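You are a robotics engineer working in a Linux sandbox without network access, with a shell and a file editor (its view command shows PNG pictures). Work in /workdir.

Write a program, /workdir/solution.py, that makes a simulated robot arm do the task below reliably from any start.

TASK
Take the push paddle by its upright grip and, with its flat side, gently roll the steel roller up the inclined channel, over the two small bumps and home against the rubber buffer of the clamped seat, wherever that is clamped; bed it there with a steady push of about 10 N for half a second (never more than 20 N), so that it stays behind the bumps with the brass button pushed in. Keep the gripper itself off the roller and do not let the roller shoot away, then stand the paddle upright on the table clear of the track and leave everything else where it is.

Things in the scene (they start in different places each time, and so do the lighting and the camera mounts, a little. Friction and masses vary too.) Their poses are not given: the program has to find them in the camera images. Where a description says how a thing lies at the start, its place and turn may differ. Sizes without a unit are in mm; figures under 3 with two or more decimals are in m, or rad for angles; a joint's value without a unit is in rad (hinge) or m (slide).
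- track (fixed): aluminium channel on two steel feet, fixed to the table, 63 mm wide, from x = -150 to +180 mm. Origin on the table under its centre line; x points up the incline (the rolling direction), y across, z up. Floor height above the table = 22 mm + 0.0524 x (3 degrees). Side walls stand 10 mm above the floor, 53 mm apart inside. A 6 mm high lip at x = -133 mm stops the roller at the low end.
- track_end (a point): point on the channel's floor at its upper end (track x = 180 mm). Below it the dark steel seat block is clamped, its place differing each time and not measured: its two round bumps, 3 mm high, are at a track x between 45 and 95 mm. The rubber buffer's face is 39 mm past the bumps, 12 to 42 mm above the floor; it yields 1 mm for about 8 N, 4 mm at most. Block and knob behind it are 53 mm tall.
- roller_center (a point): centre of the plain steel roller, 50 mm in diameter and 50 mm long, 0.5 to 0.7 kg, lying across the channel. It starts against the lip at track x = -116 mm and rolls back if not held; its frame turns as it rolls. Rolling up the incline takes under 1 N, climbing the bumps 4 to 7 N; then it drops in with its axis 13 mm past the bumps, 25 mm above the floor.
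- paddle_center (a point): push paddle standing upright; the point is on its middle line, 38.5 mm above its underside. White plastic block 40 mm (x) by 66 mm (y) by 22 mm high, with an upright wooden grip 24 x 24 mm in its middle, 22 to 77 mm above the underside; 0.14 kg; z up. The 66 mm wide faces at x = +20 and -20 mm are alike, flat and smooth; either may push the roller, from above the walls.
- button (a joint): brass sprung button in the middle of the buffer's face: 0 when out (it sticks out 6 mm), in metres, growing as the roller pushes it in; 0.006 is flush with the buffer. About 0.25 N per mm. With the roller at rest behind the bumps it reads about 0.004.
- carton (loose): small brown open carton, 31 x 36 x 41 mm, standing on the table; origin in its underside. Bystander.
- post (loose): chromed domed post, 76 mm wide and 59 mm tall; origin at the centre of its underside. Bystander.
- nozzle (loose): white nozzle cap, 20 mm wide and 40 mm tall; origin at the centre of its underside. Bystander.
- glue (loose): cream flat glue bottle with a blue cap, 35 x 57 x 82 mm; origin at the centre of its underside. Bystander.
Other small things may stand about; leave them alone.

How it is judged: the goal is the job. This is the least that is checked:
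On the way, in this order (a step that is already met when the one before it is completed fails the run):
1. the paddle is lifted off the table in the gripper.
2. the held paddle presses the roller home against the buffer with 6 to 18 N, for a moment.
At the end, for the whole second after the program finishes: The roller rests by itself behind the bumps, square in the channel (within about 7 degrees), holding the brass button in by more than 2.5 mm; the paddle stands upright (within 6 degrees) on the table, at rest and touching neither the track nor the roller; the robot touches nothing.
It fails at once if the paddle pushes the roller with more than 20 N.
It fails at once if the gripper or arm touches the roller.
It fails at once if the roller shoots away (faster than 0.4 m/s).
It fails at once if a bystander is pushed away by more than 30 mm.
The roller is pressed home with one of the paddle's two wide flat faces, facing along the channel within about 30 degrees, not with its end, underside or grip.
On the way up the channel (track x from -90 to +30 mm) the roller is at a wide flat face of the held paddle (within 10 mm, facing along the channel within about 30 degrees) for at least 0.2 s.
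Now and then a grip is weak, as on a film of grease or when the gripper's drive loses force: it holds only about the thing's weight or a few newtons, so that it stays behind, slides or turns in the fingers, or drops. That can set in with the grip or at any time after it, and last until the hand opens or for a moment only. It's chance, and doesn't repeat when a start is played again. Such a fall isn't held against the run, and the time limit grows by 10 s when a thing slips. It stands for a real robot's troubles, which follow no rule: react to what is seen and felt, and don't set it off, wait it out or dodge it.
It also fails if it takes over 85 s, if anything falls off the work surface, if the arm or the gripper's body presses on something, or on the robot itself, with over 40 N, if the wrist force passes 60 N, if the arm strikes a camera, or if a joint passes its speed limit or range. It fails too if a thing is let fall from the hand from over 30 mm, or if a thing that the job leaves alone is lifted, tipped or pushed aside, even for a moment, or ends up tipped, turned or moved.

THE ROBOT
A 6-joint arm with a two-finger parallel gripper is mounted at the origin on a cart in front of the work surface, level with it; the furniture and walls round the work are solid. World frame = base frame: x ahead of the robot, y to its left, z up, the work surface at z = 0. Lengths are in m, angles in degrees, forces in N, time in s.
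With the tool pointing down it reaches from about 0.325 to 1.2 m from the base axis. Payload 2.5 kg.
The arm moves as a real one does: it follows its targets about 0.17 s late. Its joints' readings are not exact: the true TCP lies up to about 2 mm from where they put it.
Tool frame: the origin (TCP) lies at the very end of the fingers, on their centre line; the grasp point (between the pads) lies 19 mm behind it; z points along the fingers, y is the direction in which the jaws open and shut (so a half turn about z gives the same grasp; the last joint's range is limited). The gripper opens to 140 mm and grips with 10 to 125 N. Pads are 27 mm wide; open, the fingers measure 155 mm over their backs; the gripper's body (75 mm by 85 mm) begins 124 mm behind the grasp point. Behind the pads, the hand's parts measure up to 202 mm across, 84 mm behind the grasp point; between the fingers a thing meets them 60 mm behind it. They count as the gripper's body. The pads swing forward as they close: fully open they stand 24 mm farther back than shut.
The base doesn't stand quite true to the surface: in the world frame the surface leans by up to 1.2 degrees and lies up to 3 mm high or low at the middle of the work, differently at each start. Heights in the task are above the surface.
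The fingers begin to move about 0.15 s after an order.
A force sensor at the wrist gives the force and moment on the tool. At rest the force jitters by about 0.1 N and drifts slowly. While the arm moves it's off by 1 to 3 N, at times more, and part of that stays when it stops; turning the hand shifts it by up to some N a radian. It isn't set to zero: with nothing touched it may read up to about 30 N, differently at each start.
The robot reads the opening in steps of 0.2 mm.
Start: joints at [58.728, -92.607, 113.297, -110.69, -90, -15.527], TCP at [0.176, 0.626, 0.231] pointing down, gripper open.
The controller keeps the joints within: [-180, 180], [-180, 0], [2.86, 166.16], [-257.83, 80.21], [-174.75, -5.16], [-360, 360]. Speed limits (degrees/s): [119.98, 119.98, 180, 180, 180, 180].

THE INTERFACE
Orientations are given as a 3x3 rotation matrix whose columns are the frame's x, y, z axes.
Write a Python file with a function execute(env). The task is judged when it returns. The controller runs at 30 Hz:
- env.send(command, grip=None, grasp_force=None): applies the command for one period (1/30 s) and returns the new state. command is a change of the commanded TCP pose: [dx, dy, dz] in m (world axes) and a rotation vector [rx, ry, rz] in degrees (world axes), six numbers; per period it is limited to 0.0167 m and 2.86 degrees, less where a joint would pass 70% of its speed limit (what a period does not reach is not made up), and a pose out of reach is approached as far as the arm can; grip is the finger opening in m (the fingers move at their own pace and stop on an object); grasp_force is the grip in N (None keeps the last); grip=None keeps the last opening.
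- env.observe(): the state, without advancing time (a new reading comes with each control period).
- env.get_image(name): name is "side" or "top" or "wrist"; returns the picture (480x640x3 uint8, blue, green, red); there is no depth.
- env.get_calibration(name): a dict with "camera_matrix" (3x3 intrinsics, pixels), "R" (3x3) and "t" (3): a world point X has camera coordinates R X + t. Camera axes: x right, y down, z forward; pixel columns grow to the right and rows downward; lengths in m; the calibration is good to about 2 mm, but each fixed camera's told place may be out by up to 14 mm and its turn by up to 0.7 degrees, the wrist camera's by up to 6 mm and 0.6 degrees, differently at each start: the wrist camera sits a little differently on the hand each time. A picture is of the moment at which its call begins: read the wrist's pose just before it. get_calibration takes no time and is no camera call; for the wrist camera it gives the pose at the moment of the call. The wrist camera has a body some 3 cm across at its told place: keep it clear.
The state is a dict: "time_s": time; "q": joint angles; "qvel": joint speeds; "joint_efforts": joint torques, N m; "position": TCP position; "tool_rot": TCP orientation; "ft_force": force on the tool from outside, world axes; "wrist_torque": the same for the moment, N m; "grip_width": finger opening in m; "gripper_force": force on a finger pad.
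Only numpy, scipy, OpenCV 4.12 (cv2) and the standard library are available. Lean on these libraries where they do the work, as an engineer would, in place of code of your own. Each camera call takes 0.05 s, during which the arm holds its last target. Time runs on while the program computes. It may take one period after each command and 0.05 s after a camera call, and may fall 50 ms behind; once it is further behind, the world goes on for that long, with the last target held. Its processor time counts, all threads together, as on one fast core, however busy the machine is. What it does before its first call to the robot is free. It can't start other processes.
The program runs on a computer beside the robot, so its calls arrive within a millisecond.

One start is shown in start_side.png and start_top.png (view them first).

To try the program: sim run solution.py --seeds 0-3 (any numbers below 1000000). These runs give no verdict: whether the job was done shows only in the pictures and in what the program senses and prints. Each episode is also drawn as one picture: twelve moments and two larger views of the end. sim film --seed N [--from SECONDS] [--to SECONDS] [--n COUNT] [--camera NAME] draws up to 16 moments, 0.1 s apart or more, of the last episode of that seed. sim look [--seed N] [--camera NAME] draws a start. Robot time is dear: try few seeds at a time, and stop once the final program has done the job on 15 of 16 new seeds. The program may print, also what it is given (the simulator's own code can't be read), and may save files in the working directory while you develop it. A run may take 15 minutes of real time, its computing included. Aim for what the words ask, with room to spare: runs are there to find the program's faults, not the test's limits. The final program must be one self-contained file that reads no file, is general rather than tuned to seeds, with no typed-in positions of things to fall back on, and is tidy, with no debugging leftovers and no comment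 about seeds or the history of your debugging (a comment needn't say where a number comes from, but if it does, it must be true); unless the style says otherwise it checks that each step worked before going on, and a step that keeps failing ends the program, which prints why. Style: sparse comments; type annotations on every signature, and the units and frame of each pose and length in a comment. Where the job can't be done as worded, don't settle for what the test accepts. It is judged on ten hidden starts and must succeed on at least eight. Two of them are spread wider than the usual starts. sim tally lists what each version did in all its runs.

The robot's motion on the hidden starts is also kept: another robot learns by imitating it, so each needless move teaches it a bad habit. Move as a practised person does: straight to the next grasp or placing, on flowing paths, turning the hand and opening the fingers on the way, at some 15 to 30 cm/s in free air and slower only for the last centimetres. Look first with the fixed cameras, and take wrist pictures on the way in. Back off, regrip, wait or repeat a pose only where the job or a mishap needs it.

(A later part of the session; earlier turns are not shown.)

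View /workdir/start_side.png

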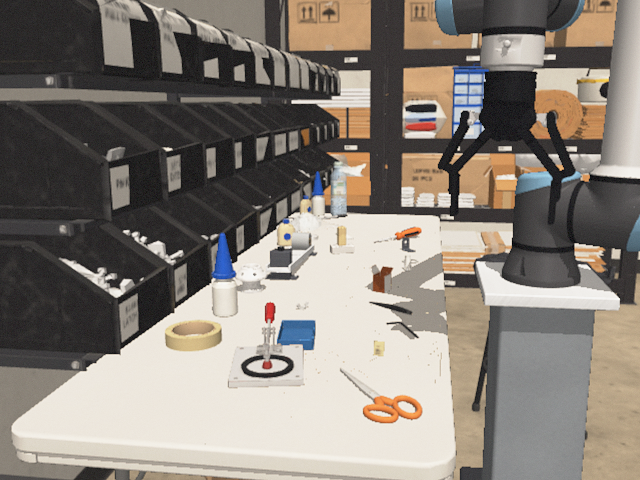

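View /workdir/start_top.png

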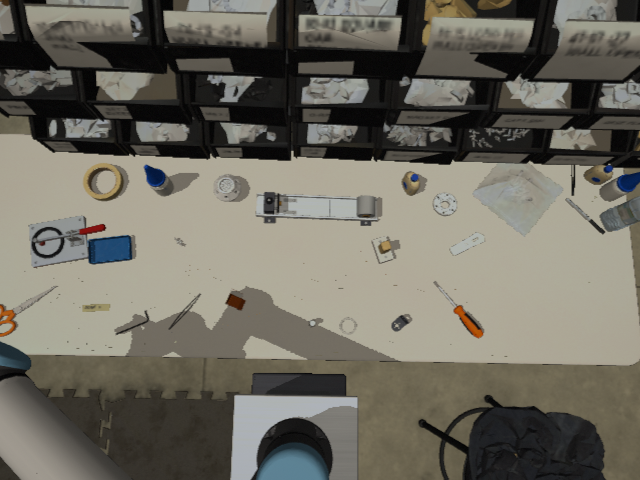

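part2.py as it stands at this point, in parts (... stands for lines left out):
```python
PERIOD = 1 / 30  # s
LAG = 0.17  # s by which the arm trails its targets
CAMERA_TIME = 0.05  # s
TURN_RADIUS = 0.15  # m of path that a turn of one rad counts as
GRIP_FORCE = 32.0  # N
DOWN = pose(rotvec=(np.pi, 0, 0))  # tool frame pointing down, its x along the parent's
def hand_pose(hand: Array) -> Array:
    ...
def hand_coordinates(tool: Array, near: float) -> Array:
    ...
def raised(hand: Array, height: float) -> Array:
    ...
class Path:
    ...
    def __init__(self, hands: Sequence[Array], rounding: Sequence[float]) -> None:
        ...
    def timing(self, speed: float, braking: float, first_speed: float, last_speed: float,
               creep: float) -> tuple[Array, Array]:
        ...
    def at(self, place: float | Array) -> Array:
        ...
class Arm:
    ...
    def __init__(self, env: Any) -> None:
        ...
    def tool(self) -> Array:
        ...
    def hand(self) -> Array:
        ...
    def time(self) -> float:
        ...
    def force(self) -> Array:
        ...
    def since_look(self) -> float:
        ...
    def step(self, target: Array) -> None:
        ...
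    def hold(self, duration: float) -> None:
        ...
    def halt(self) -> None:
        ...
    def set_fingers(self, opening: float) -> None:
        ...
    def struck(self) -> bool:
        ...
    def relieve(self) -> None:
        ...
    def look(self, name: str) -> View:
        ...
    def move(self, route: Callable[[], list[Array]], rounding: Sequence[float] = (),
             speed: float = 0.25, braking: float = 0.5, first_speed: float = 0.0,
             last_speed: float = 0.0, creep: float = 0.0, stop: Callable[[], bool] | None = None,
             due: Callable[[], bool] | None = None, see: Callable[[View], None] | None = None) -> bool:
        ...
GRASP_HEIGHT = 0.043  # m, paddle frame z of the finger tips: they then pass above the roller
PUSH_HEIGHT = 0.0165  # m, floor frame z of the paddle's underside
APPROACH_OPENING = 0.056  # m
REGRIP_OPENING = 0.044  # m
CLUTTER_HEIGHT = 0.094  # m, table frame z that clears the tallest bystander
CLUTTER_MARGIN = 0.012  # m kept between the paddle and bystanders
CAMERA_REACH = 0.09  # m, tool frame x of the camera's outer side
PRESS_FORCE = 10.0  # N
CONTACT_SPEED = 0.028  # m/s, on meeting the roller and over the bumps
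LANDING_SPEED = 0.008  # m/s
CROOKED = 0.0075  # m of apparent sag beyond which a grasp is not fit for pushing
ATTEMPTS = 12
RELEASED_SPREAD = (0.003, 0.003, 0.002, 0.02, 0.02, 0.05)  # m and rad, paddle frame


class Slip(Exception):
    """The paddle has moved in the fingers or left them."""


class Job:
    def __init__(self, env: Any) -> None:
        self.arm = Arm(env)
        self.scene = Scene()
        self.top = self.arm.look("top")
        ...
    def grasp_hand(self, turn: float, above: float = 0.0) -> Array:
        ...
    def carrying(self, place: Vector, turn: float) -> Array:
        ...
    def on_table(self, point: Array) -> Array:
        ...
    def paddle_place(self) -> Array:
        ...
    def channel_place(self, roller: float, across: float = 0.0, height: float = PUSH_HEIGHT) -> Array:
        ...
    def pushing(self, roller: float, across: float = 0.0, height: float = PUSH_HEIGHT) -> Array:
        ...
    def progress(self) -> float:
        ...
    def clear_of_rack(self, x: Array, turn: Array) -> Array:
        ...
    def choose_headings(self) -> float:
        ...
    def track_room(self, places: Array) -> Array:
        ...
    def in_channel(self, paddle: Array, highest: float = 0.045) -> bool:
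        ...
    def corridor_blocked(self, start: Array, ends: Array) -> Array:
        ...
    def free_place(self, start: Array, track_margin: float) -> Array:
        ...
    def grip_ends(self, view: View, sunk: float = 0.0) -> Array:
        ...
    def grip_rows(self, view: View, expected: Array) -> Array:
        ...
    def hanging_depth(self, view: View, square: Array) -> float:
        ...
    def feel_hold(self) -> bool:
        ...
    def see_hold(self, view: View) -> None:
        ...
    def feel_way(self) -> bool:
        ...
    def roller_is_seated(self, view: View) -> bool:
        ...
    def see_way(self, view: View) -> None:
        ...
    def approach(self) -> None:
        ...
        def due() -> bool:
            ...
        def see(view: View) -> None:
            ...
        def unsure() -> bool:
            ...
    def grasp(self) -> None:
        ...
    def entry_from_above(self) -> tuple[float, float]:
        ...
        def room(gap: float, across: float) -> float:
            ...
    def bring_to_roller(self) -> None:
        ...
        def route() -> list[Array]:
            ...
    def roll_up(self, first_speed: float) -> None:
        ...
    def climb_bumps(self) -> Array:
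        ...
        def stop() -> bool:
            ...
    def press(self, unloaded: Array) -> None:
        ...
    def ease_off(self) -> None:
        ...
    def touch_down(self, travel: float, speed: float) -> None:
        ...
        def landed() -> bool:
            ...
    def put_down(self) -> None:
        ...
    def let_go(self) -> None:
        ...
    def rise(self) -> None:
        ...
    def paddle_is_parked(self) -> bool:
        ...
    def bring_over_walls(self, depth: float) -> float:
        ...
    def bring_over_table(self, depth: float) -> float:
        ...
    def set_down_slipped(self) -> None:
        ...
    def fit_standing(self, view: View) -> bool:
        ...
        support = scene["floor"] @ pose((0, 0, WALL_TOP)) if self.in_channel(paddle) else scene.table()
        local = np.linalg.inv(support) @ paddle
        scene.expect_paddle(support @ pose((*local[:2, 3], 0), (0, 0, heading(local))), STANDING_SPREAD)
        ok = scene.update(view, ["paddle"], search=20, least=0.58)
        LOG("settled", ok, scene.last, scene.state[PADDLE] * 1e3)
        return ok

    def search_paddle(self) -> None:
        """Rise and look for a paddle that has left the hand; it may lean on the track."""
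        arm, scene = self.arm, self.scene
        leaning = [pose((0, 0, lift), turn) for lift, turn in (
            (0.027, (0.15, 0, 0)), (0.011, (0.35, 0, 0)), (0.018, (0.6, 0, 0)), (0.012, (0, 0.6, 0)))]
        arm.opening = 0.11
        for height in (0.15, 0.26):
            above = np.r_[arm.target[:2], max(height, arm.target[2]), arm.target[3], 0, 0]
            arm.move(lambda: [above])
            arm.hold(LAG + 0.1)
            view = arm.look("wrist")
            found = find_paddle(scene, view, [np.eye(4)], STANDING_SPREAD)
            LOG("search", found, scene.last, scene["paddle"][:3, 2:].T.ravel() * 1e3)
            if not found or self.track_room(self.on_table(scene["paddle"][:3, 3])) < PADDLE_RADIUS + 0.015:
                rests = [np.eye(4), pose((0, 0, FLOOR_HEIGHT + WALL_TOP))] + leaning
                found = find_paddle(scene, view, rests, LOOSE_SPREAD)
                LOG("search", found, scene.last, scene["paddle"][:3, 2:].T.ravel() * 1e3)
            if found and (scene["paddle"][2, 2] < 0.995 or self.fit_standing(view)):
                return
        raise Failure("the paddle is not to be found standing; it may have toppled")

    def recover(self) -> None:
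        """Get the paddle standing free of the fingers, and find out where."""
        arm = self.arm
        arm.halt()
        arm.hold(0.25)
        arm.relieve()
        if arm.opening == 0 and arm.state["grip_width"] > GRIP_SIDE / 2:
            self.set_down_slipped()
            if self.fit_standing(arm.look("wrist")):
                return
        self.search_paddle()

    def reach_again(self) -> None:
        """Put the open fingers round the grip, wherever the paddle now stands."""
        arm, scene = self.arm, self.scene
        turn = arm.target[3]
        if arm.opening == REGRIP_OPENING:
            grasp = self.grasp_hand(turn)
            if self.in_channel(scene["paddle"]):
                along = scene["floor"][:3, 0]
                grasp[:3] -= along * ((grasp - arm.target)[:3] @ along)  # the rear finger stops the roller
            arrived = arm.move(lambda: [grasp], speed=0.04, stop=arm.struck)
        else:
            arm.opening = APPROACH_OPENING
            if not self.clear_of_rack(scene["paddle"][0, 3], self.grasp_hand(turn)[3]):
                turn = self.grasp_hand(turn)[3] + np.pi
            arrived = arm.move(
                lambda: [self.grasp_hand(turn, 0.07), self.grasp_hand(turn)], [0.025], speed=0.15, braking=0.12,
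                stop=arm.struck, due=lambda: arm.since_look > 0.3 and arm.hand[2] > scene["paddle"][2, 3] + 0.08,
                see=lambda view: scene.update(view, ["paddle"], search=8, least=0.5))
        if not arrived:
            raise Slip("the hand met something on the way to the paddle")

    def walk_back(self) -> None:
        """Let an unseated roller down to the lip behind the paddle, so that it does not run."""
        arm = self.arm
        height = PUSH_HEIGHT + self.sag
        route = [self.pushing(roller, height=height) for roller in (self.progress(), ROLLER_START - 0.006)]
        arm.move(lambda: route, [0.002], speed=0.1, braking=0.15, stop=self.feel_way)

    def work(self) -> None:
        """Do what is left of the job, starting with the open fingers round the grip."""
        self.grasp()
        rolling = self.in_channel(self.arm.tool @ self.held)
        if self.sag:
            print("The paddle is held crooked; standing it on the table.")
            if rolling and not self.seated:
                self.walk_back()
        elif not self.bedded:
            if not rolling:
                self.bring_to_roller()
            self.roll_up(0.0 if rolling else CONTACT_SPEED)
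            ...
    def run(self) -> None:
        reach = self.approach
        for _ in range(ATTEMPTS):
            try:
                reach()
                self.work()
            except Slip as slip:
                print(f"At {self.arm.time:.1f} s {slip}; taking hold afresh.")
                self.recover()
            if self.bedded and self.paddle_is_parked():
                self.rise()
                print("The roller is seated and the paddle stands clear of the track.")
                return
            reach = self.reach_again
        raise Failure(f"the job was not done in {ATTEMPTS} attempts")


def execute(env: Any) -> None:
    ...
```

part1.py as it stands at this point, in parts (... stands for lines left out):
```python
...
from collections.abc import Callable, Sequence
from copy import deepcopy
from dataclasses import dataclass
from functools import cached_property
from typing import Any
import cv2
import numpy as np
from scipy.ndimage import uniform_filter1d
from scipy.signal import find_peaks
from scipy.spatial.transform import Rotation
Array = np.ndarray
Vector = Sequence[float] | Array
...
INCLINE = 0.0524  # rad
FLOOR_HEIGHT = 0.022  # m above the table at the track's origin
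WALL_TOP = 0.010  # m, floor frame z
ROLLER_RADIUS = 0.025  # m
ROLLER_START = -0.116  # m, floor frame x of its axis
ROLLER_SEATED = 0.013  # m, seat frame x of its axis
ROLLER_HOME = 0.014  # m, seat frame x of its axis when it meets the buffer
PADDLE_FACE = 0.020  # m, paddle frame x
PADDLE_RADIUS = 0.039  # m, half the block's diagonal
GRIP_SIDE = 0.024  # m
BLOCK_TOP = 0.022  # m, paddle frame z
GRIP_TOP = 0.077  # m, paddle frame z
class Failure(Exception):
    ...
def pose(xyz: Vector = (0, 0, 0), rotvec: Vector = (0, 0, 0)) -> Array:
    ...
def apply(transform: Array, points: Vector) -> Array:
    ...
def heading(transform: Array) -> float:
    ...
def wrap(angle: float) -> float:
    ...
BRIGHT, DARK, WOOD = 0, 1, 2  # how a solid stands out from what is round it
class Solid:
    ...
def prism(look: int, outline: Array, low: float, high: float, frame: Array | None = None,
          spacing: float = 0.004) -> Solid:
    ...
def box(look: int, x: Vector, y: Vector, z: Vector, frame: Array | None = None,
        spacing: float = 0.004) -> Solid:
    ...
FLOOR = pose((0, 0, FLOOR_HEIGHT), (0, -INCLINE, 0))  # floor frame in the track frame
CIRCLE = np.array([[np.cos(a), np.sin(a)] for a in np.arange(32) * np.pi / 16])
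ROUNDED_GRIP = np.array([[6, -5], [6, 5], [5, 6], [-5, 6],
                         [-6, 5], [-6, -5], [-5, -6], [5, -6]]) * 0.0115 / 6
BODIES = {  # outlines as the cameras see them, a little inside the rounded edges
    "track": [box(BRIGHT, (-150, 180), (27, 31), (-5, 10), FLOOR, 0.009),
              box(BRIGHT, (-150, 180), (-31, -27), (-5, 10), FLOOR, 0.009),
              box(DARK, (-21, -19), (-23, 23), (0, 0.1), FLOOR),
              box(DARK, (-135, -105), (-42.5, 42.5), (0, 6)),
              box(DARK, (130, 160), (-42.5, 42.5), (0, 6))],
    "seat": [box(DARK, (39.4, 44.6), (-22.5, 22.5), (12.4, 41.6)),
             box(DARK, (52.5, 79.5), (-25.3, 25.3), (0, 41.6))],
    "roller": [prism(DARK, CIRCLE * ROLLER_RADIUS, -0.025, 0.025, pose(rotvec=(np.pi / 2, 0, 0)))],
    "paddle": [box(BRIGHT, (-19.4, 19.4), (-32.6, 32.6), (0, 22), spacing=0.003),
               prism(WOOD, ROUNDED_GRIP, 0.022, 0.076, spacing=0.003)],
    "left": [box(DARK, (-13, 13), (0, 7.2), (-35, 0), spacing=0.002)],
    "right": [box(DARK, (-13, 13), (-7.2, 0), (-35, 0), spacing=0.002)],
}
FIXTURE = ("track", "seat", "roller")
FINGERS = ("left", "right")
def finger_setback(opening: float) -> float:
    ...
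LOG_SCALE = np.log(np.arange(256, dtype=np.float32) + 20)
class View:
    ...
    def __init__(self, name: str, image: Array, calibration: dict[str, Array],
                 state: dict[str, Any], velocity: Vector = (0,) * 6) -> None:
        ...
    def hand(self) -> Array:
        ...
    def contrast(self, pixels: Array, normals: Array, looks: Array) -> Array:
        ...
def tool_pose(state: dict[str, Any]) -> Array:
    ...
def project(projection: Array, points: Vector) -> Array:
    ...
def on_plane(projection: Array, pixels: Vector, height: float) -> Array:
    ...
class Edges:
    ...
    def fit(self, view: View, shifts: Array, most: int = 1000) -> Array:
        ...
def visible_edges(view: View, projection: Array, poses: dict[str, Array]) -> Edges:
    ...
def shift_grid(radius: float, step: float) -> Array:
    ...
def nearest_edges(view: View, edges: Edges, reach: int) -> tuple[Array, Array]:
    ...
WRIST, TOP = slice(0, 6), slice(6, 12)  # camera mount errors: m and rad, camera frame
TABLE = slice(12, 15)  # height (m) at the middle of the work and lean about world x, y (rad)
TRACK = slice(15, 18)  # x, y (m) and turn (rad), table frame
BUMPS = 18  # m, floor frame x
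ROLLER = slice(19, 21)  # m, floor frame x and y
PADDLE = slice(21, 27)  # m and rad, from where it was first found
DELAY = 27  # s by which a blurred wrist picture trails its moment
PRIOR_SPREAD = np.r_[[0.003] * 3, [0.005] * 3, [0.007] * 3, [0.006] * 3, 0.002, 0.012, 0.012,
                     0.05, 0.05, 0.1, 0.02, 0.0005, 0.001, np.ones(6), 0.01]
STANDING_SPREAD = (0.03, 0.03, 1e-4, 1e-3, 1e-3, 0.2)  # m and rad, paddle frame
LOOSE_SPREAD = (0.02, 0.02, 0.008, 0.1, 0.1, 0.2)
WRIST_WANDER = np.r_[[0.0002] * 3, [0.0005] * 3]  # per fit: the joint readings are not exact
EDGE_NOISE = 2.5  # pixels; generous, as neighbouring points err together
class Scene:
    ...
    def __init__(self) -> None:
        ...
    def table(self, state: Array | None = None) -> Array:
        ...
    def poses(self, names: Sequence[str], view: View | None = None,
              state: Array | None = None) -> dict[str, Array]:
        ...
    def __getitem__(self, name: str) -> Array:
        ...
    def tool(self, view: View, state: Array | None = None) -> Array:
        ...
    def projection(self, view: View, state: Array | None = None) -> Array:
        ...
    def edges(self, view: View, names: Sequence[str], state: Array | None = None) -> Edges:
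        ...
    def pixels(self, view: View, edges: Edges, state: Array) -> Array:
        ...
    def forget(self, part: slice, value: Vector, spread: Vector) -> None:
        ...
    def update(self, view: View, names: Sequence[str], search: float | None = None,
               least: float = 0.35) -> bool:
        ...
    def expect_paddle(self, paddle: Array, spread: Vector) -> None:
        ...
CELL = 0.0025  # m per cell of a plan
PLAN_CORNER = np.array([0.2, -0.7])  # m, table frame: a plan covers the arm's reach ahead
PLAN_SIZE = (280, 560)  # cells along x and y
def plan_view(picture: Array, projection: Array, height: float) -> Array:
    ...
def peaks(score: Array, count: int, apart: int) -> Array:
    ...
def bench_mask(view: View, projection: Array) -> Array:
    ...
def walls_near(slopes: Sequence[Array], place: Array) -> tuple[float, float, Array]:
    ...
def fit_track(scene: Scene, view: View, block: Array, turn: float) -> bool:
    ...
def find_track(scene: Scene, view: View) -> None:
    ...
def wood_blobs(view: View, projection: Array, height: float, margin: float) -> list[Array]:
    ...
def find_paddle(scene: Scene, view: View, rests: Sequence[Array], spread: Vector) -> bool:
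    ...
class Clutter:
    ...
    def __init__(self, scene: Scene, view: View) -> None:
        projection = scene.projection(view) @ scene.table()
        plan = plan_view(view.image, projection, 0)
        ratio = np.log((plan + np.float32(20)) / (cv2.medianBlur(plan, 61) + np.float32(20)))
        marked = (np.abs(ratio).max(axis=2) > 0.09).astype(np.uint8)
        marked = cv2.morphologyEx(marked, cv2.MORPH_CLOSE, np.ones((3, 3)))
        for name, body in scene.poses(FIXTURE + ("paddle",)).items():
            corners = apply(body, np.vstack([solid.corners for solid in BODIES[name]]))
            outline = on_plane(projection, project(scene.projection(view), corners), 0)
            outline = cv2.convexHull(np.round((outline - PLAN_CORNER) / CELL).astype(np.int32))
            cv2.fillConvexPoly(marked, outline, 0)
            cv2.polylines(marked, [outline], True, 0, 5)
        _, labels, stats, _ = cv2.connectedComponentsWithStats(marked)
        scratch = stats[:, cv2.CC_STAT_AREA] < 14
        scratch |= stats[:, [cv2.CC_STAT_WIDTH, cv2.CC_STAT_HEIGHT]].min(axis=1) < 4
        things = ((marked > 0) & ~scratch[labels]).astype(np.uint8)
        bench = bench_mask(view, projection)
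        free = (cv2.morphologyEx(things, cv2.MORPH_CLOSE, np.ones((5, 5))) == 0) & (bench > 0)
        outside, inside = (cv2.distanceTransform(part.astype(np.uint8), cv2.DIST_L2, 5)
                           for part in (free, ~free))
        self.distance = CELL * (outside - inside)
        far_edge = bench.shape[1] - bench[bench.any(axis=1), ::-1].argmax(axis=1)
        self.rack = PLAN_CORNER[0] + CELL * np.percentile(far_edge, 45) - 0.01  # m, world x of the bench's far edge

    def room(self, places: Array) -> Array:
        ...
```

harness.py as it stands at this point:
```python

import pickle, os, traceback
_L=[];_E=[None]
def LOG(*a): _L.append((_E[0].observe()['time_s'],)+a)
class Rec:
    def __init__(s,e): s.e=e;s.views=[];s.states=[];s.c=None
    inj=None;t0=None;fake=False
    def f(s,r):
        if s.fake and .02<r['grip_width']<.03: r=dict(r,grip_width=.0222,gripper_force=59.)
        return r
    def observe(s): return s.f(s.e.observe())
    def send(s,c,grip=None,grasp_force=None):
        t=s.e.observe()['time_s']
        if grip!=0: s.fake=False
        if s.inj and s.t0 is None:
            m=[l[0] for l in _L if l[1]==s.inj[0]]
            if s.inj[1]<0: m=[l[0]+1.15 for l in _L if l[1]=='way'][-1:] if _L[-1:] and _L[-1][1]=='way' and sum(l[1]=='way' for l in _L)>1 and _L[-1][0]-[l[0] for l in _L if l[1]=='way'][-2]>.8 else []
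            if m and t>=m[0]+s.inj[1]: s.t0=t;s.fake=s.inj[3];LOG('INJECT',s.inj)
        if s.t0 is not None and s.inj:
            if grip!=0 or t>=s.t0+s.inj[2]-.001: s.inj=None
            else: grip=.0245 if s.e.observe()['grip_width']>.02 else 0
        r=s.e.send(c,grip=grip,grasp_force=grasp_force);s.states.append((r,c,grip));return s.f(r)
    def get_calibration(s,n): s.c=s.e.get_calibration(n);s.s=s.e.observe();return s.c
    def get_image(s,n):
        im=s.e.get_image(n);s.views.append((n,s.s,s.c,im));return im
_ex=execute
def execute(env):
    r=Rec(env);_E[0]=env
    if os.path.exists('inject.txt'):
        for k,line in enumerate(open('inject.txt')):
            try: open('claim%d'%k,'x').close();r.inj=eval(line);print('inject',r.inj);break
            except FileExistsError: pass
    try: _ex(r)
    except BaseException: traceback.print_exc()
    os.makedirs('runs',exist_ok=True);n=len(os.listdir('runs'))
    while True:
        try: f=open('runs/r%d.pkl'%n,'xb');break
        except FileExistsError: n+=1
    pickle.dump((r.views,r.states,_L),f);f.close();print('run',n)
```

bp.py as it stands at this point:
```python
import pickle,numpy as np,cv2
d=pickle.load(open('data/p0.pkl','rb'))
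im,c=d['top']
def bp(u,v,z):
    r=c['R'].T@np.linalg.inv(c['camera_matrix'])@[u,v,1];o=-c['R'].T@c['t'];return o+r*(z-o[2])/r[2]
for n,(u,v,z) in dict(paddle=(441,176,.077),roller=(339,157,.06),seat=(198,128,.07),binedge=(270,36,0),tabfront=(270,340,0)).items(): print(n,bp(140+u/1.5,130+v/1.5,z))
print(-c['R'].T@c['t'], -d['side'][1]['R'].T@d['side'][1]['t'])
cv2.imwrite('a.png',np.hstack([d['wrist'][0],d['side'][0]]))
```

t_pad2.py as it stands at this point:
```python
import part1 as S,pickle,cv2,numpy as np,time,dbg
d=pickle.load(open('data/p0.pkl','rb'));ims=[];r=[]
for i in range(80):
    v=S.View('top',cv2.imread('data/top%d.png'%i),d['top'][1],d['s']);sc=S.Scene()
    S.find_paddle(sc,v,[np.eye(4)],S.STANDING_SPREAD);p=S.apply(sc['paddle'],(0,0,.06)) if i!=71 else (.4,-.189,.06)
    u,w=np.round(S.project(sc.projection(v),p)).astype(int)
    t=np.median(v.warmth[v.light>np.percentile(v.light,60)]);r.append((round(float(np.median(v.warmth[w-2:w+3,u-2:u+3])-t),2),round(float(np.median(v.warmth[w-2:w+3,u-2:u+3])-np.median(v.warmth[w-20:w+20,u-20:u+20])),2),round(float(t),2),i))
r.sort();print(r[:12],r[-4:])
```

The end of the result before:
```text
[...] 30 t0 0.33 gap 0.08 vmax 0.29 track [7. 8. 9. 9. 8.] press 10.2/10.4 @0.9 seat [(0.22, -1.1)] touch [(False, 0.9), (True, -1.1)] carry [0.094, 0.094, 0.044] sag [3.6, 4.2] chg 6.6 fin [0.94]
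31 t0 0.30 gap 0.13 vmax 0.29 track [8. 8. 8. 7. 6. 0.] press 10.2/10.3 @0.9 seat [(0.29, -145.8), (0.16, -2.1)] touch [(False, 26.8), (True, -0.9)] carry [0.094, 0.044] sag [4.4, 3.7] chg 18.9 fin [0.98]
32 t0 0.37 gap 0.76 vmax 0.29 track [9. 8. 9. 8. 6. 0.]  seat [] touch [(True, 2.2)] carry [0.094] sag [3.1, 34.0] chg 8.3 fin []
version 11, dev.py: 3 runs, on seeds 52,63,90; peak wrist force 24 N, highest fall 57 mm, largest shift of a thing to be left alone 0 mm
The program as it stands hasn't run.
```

```bash
cd /workdir; python3 -c "
import pickle,cv2,dbg
v,st,L=pickle.load(open('runs/r32.pkl','rb'))
v=[x for x in v if x[1]['time_s']>6.5]
v=v[:8]+v[-4:]
cv2.imwrite('a.png',dbg.grid([cv2.putText(cv2.resize(x[3],(480,360)),'%.1f'%x[1]['time_s'],(5,20),0,.7,(0,255,255)) for x in v],4))"
```

View /workdir/a.png

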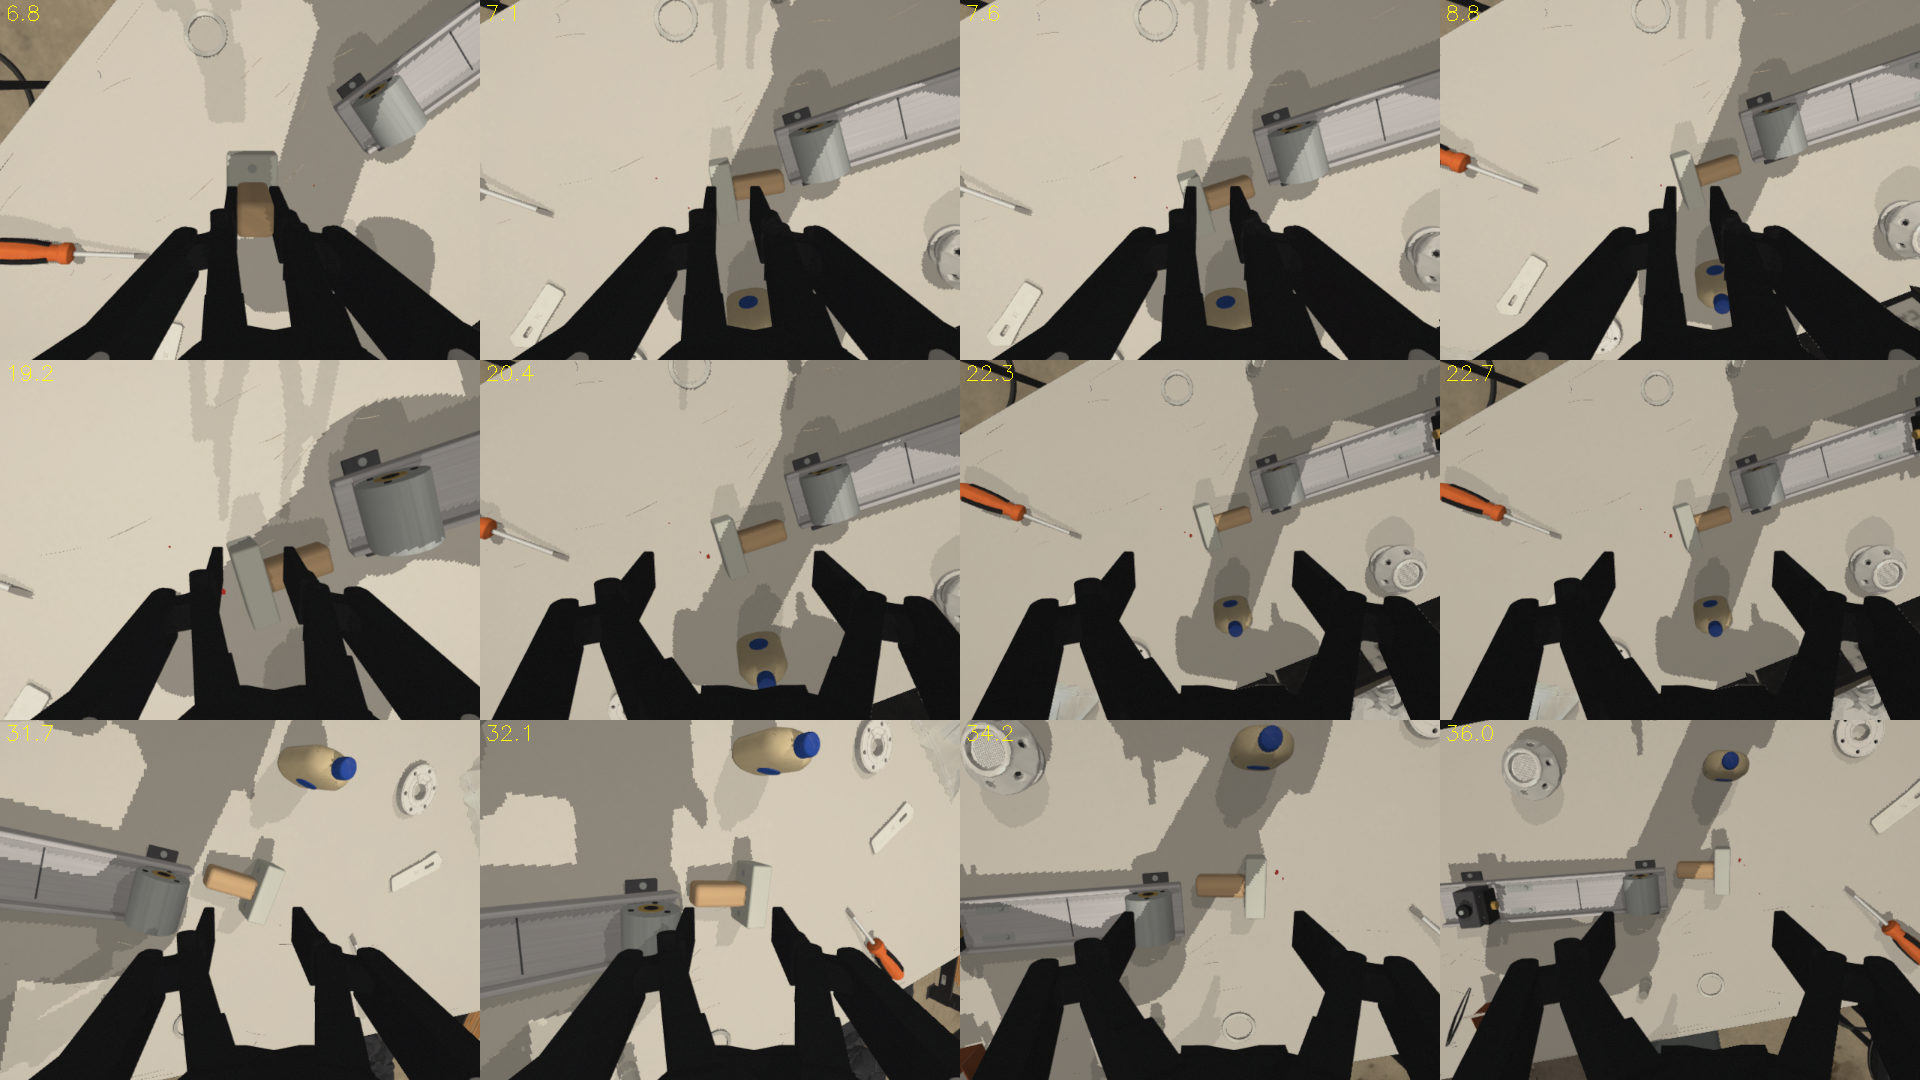

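```bash
cd /workdir; python3 - <<'E'
s=open('part2.py').read()
a=s.index("    def search_paddle");b=s.index("    def recover")
s=s[:a]+'''    def search_paddle(self) -> None:
        """Rise and look for a paddle that has left the hand: standing, leaning on the track or lying."""
        arm, scene = self.arm, self.scene
        arm.opening = 0.11
        for height in (0.15, 0.26):
            above = np.r_[arm.target[:2], max(height, arm.target[2]), arm.target[3], 0, 0]
            arm.move(lambda: [above])
            arm.hold(LAG + 0.1)
            view = arm.look("wrist")
            found = find_paddle(scene, view, RESTS, LOOSE_SPREAD)
            LOG("search", found, scene.last, scene["paddle"][:3, 2:].T.ravel() * 1e3)
            if found and (scene["paddle"][2, 2] < 0.993 or self.fit_standing(view)):
                return
        raise Failure("the paddle is not to be found")

    def slant_fault(self, tool: Array) -> float:
        """By how much (m) a slanting hand at this pose would come too near other things."""
        spine = apply(tool, np.outer(np.linspace(0.02, 0.42, 21), (0, 0, -1)))
        low = spine[spine[:, 2] < 0.11]
        return max(0.0, spine[-1, 0] + 0.1 - self.clutter.rack, 0.3 - np.linalg.norm(spine[-4, :2]),
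                   0.065 - np.linalg.norm(spine - self.scene["roller"][:3, 3], axis=1).min(),
                   0.2 * (0.035 - self.clutter.room(low).min(initial=1.0)))

    def righting_poses(self) -> tuple[Array, Array]:
        """Tool poses that take a lying paddle from the side and that set it nearly upright."""
        lying = self.scene["paddle"].copy()
        corners = np.vstack([solid.corners for solid in BODIES["paddle"]])
        lying[2, 3] -= self.on_table(apply(lying, corners))[:, 2].min()
        direction = np.arctan2(lying[1, 2], lying[0, 2])
        axis = np.array([-np.sin(direction), np.cos(direction), 0])
        swing = np.arccos(lying[2, 2]) - 0.3
        upright = pose(rotvec=-swing * axis) @ lying
        place = self.free_place(self.on_table(lying[:3, 3]), 0.02)
        upright[:3, 3] = apply(self.scene.table(), place)
        upright[2, 3] += 0.006 - self.on_table(apply(upright, corners))[:, 2].min()
        turn = direction + np.pi * round((self.arm.target[3] - direction) / np.pi)
        options = []
        for slant in np.radians(np.arange(0, 56, 5)):
            take = hand_pose(np.r_[apply(lying, (0, 0, 0.056)), turn, slant * axis[:2]]) @ pose((0, 0, 0.005))
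            leave = upright @ np.linalg.inv(lying) @ take
            fault = self.slant_fault(take) + self.slant_fault(leave)
            options.append((fault + 0.01 * abs(slant - swing / 2), take, leave))
        return min(options, key=lambda option: option[0])[1:]

    def stand_up(self) -> None:
        """Turn a toppled paddle back on to its base."""
        arm = self.arm
        print("The paddle has toppled; standing it up.")
        before, take, leave, after = (
            hand_coordinates(tool @ pose((0, 0, -back)), arm.target[3])
            for tool, back in zip(np.repeat(self.righting_poses(), 2, axis=0), (0.08, 0, 0, 0.07)))
        LOG("right", take, leave)
        arm.opening = REGRIP_OPENING
        if arm.move(lambda: [before, take], [0.02], speed=0.12, braking=0.1, stop=arm.struck):
            arm.hold(LAG)
            arm.set_fingers(0.0)
            route = [raised(take, 0.06), raised(leave, 0.03), leave]
            if abs(arm.state["grip_width"] - GRIP_SIDE) < 0.004 and arm.move(
                    lambda: route, (0.02, 0.015), speed=0.1, braking=0.1, stop=arm.struck):
                self.touch_down(0.012, LANDING_SPEED)
                before = after
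        arm.halt()
        arm.set_fingers(APPROACH_OPENING)
        away = hand_coordinates(hand_pose(arm.target) @ pose((0, 0, -0.07)), arm.target[3])
        arm.move(lambda: [away, raised(away, 0.03)], [0.02], speed=0.15)
        self.search_paddle()

'''+s[b:]
s=s.replace('''        before, take, leave, after = (
            hand_coordinates(tool @ pose((0, 0, -back)), arm.target[3])
            for tool, back in zip(np.repeat(self.righting_poses(), 2, axis=0), (0.08, 0, 0, 0.07)))
''','''        taking, leaving = self.righting_poses()
        before, take, leave = (hand_coordinates(tool, arm.target[3])
                               for tool in (taking @ pose((0, 0, -0.08)), taking, leaving))
''').replace("                before = after\n","")
s=s.replace('''                reach()
                self.work()
''','''                if self.scene["paddle"][2, 2] < 0.55:
                    self.stand_up()
                else:
                    reach()
                    self.work()
''')
s=s.replace('''

class Slip(''','''RESTS = [pose((0, 0, height), turn) for height, turn in (  # of a dropped paddle: m, rad, table frame
    (0.0, (0, 0, 0)), (0.032, (0, 0, 0)), (0.027, (0.15, 0, 0)), (0.011, (0.35, 0, 0)),
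    (0.018, (0.6, 0, 0)), (0.012, (0, 0.6, 0)), (0.022, (0, 1.66, 0)), (0.037, (1.85, 0, 0)))]


class Slip(''')
open('part2.py','w').write(s)

s=open('part1.py').read()
s=s.replace('''        marked = cv2.morphologyEx(marked, cv2.MORPH_CLOSE, np.ones((3, 3)))
''','''        marked = cv2.morphologyEx(marked, cv2.MORPH_CLOSE, np.ones((3, 3)))
        grey = np.log(plan.mean(axis=2, dtype=np.float32) + 20)
        detail = np.maximum(cv2.morphologyEx(grey, cv2.MORPH_TOPHAT, np.ones((9, 9))),
                            cv2.morphologyEx(grey, cv2.MORPH_BLACKHAT, np.ones((5, 5))))
        no_shadow = (detail > 0.1) | (np.ptp(ratio, axis=2) > 0.2) | (ratio.max(axis=2) < -0.7)
        own = np.zeros_like(marked)
''').replace('''            cv2.fillConvexPoly(marked, outline, 0)
            cv2.polylines(marked, [outline], True, 0, 5)
''','''            cv2.fillConvexPoly(own, outline, 1)
        marked &= 1 - cv2.dilate(own, np.ones((7, 7)))
        no_shadow = (no_shadow & (cv2.dilate(own, np.ones((9, 9))) == 0)).astype(np.float32)
        marked &= cv2.dilate((cv2.blur(no_shadow, (5, 5)) > 0.19).astype(np.uint8), np.ones((13, 13)))
''')
open('part1.py','w').write(s)
s=open('harness.py').read()
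s=s.replace("else: grip=.0245 if s.e.observe()['grip_width']>.02 else 0","else: grip=.0245")
open('harness.py','w').write(s)
E
cat > t_cl.py <<'E'
import part1 as S,pickle,cv2,numpy as np,dbg
d=pickle.load(open('data/p0.pkl','rb'));ims=[]
for i in range(200):
    v=S.View('top',cv2.imread('data/top%d.png'%i),d['top'][1],d['s']);sc=S.Scene();S.find_track(sc,v);S.find_paddle(sc,v,[np.eye(4)],S.STANDING_SPREAD)
    C=S.Clutter(sc,v);im=S.plan_view(v.image,sc.projection(v)@sc.table(),0);sh=np.mean(np.abs(np.log((im[150:420,40:230,1]+20.)/(np.median(im[150:420,40:230,1])+20)))>.1)
    cs,_=cv2.findContours((C.distance<=0).astype(np.uint8),cv2.RETR_LIST,cv2.CHAIN_APPROX_NONE);cv2.drawContours(im,cs,-1,(0,0,255),1)
    ims.append((sh,cv2.putText(cv2.rotate(im[140:410,30:250],cv2.ROTATE_90_COUNTERCLOCKWISE)[:,::-1].copy(),str(i),(2,12),0,.4,(0,255,255))))
ims.sort(key=lambda x:-x[0]);ims=[m for _,m in ims]
cv2.imwrite('m0.png',dbg.grid(ims[:56],7));cv2.imwrite('m1.png',dbg.grid(ims[-56:],7))
E
python3 t_cl.py
```

View /workdir/m0.png

View /workdir/m1.png

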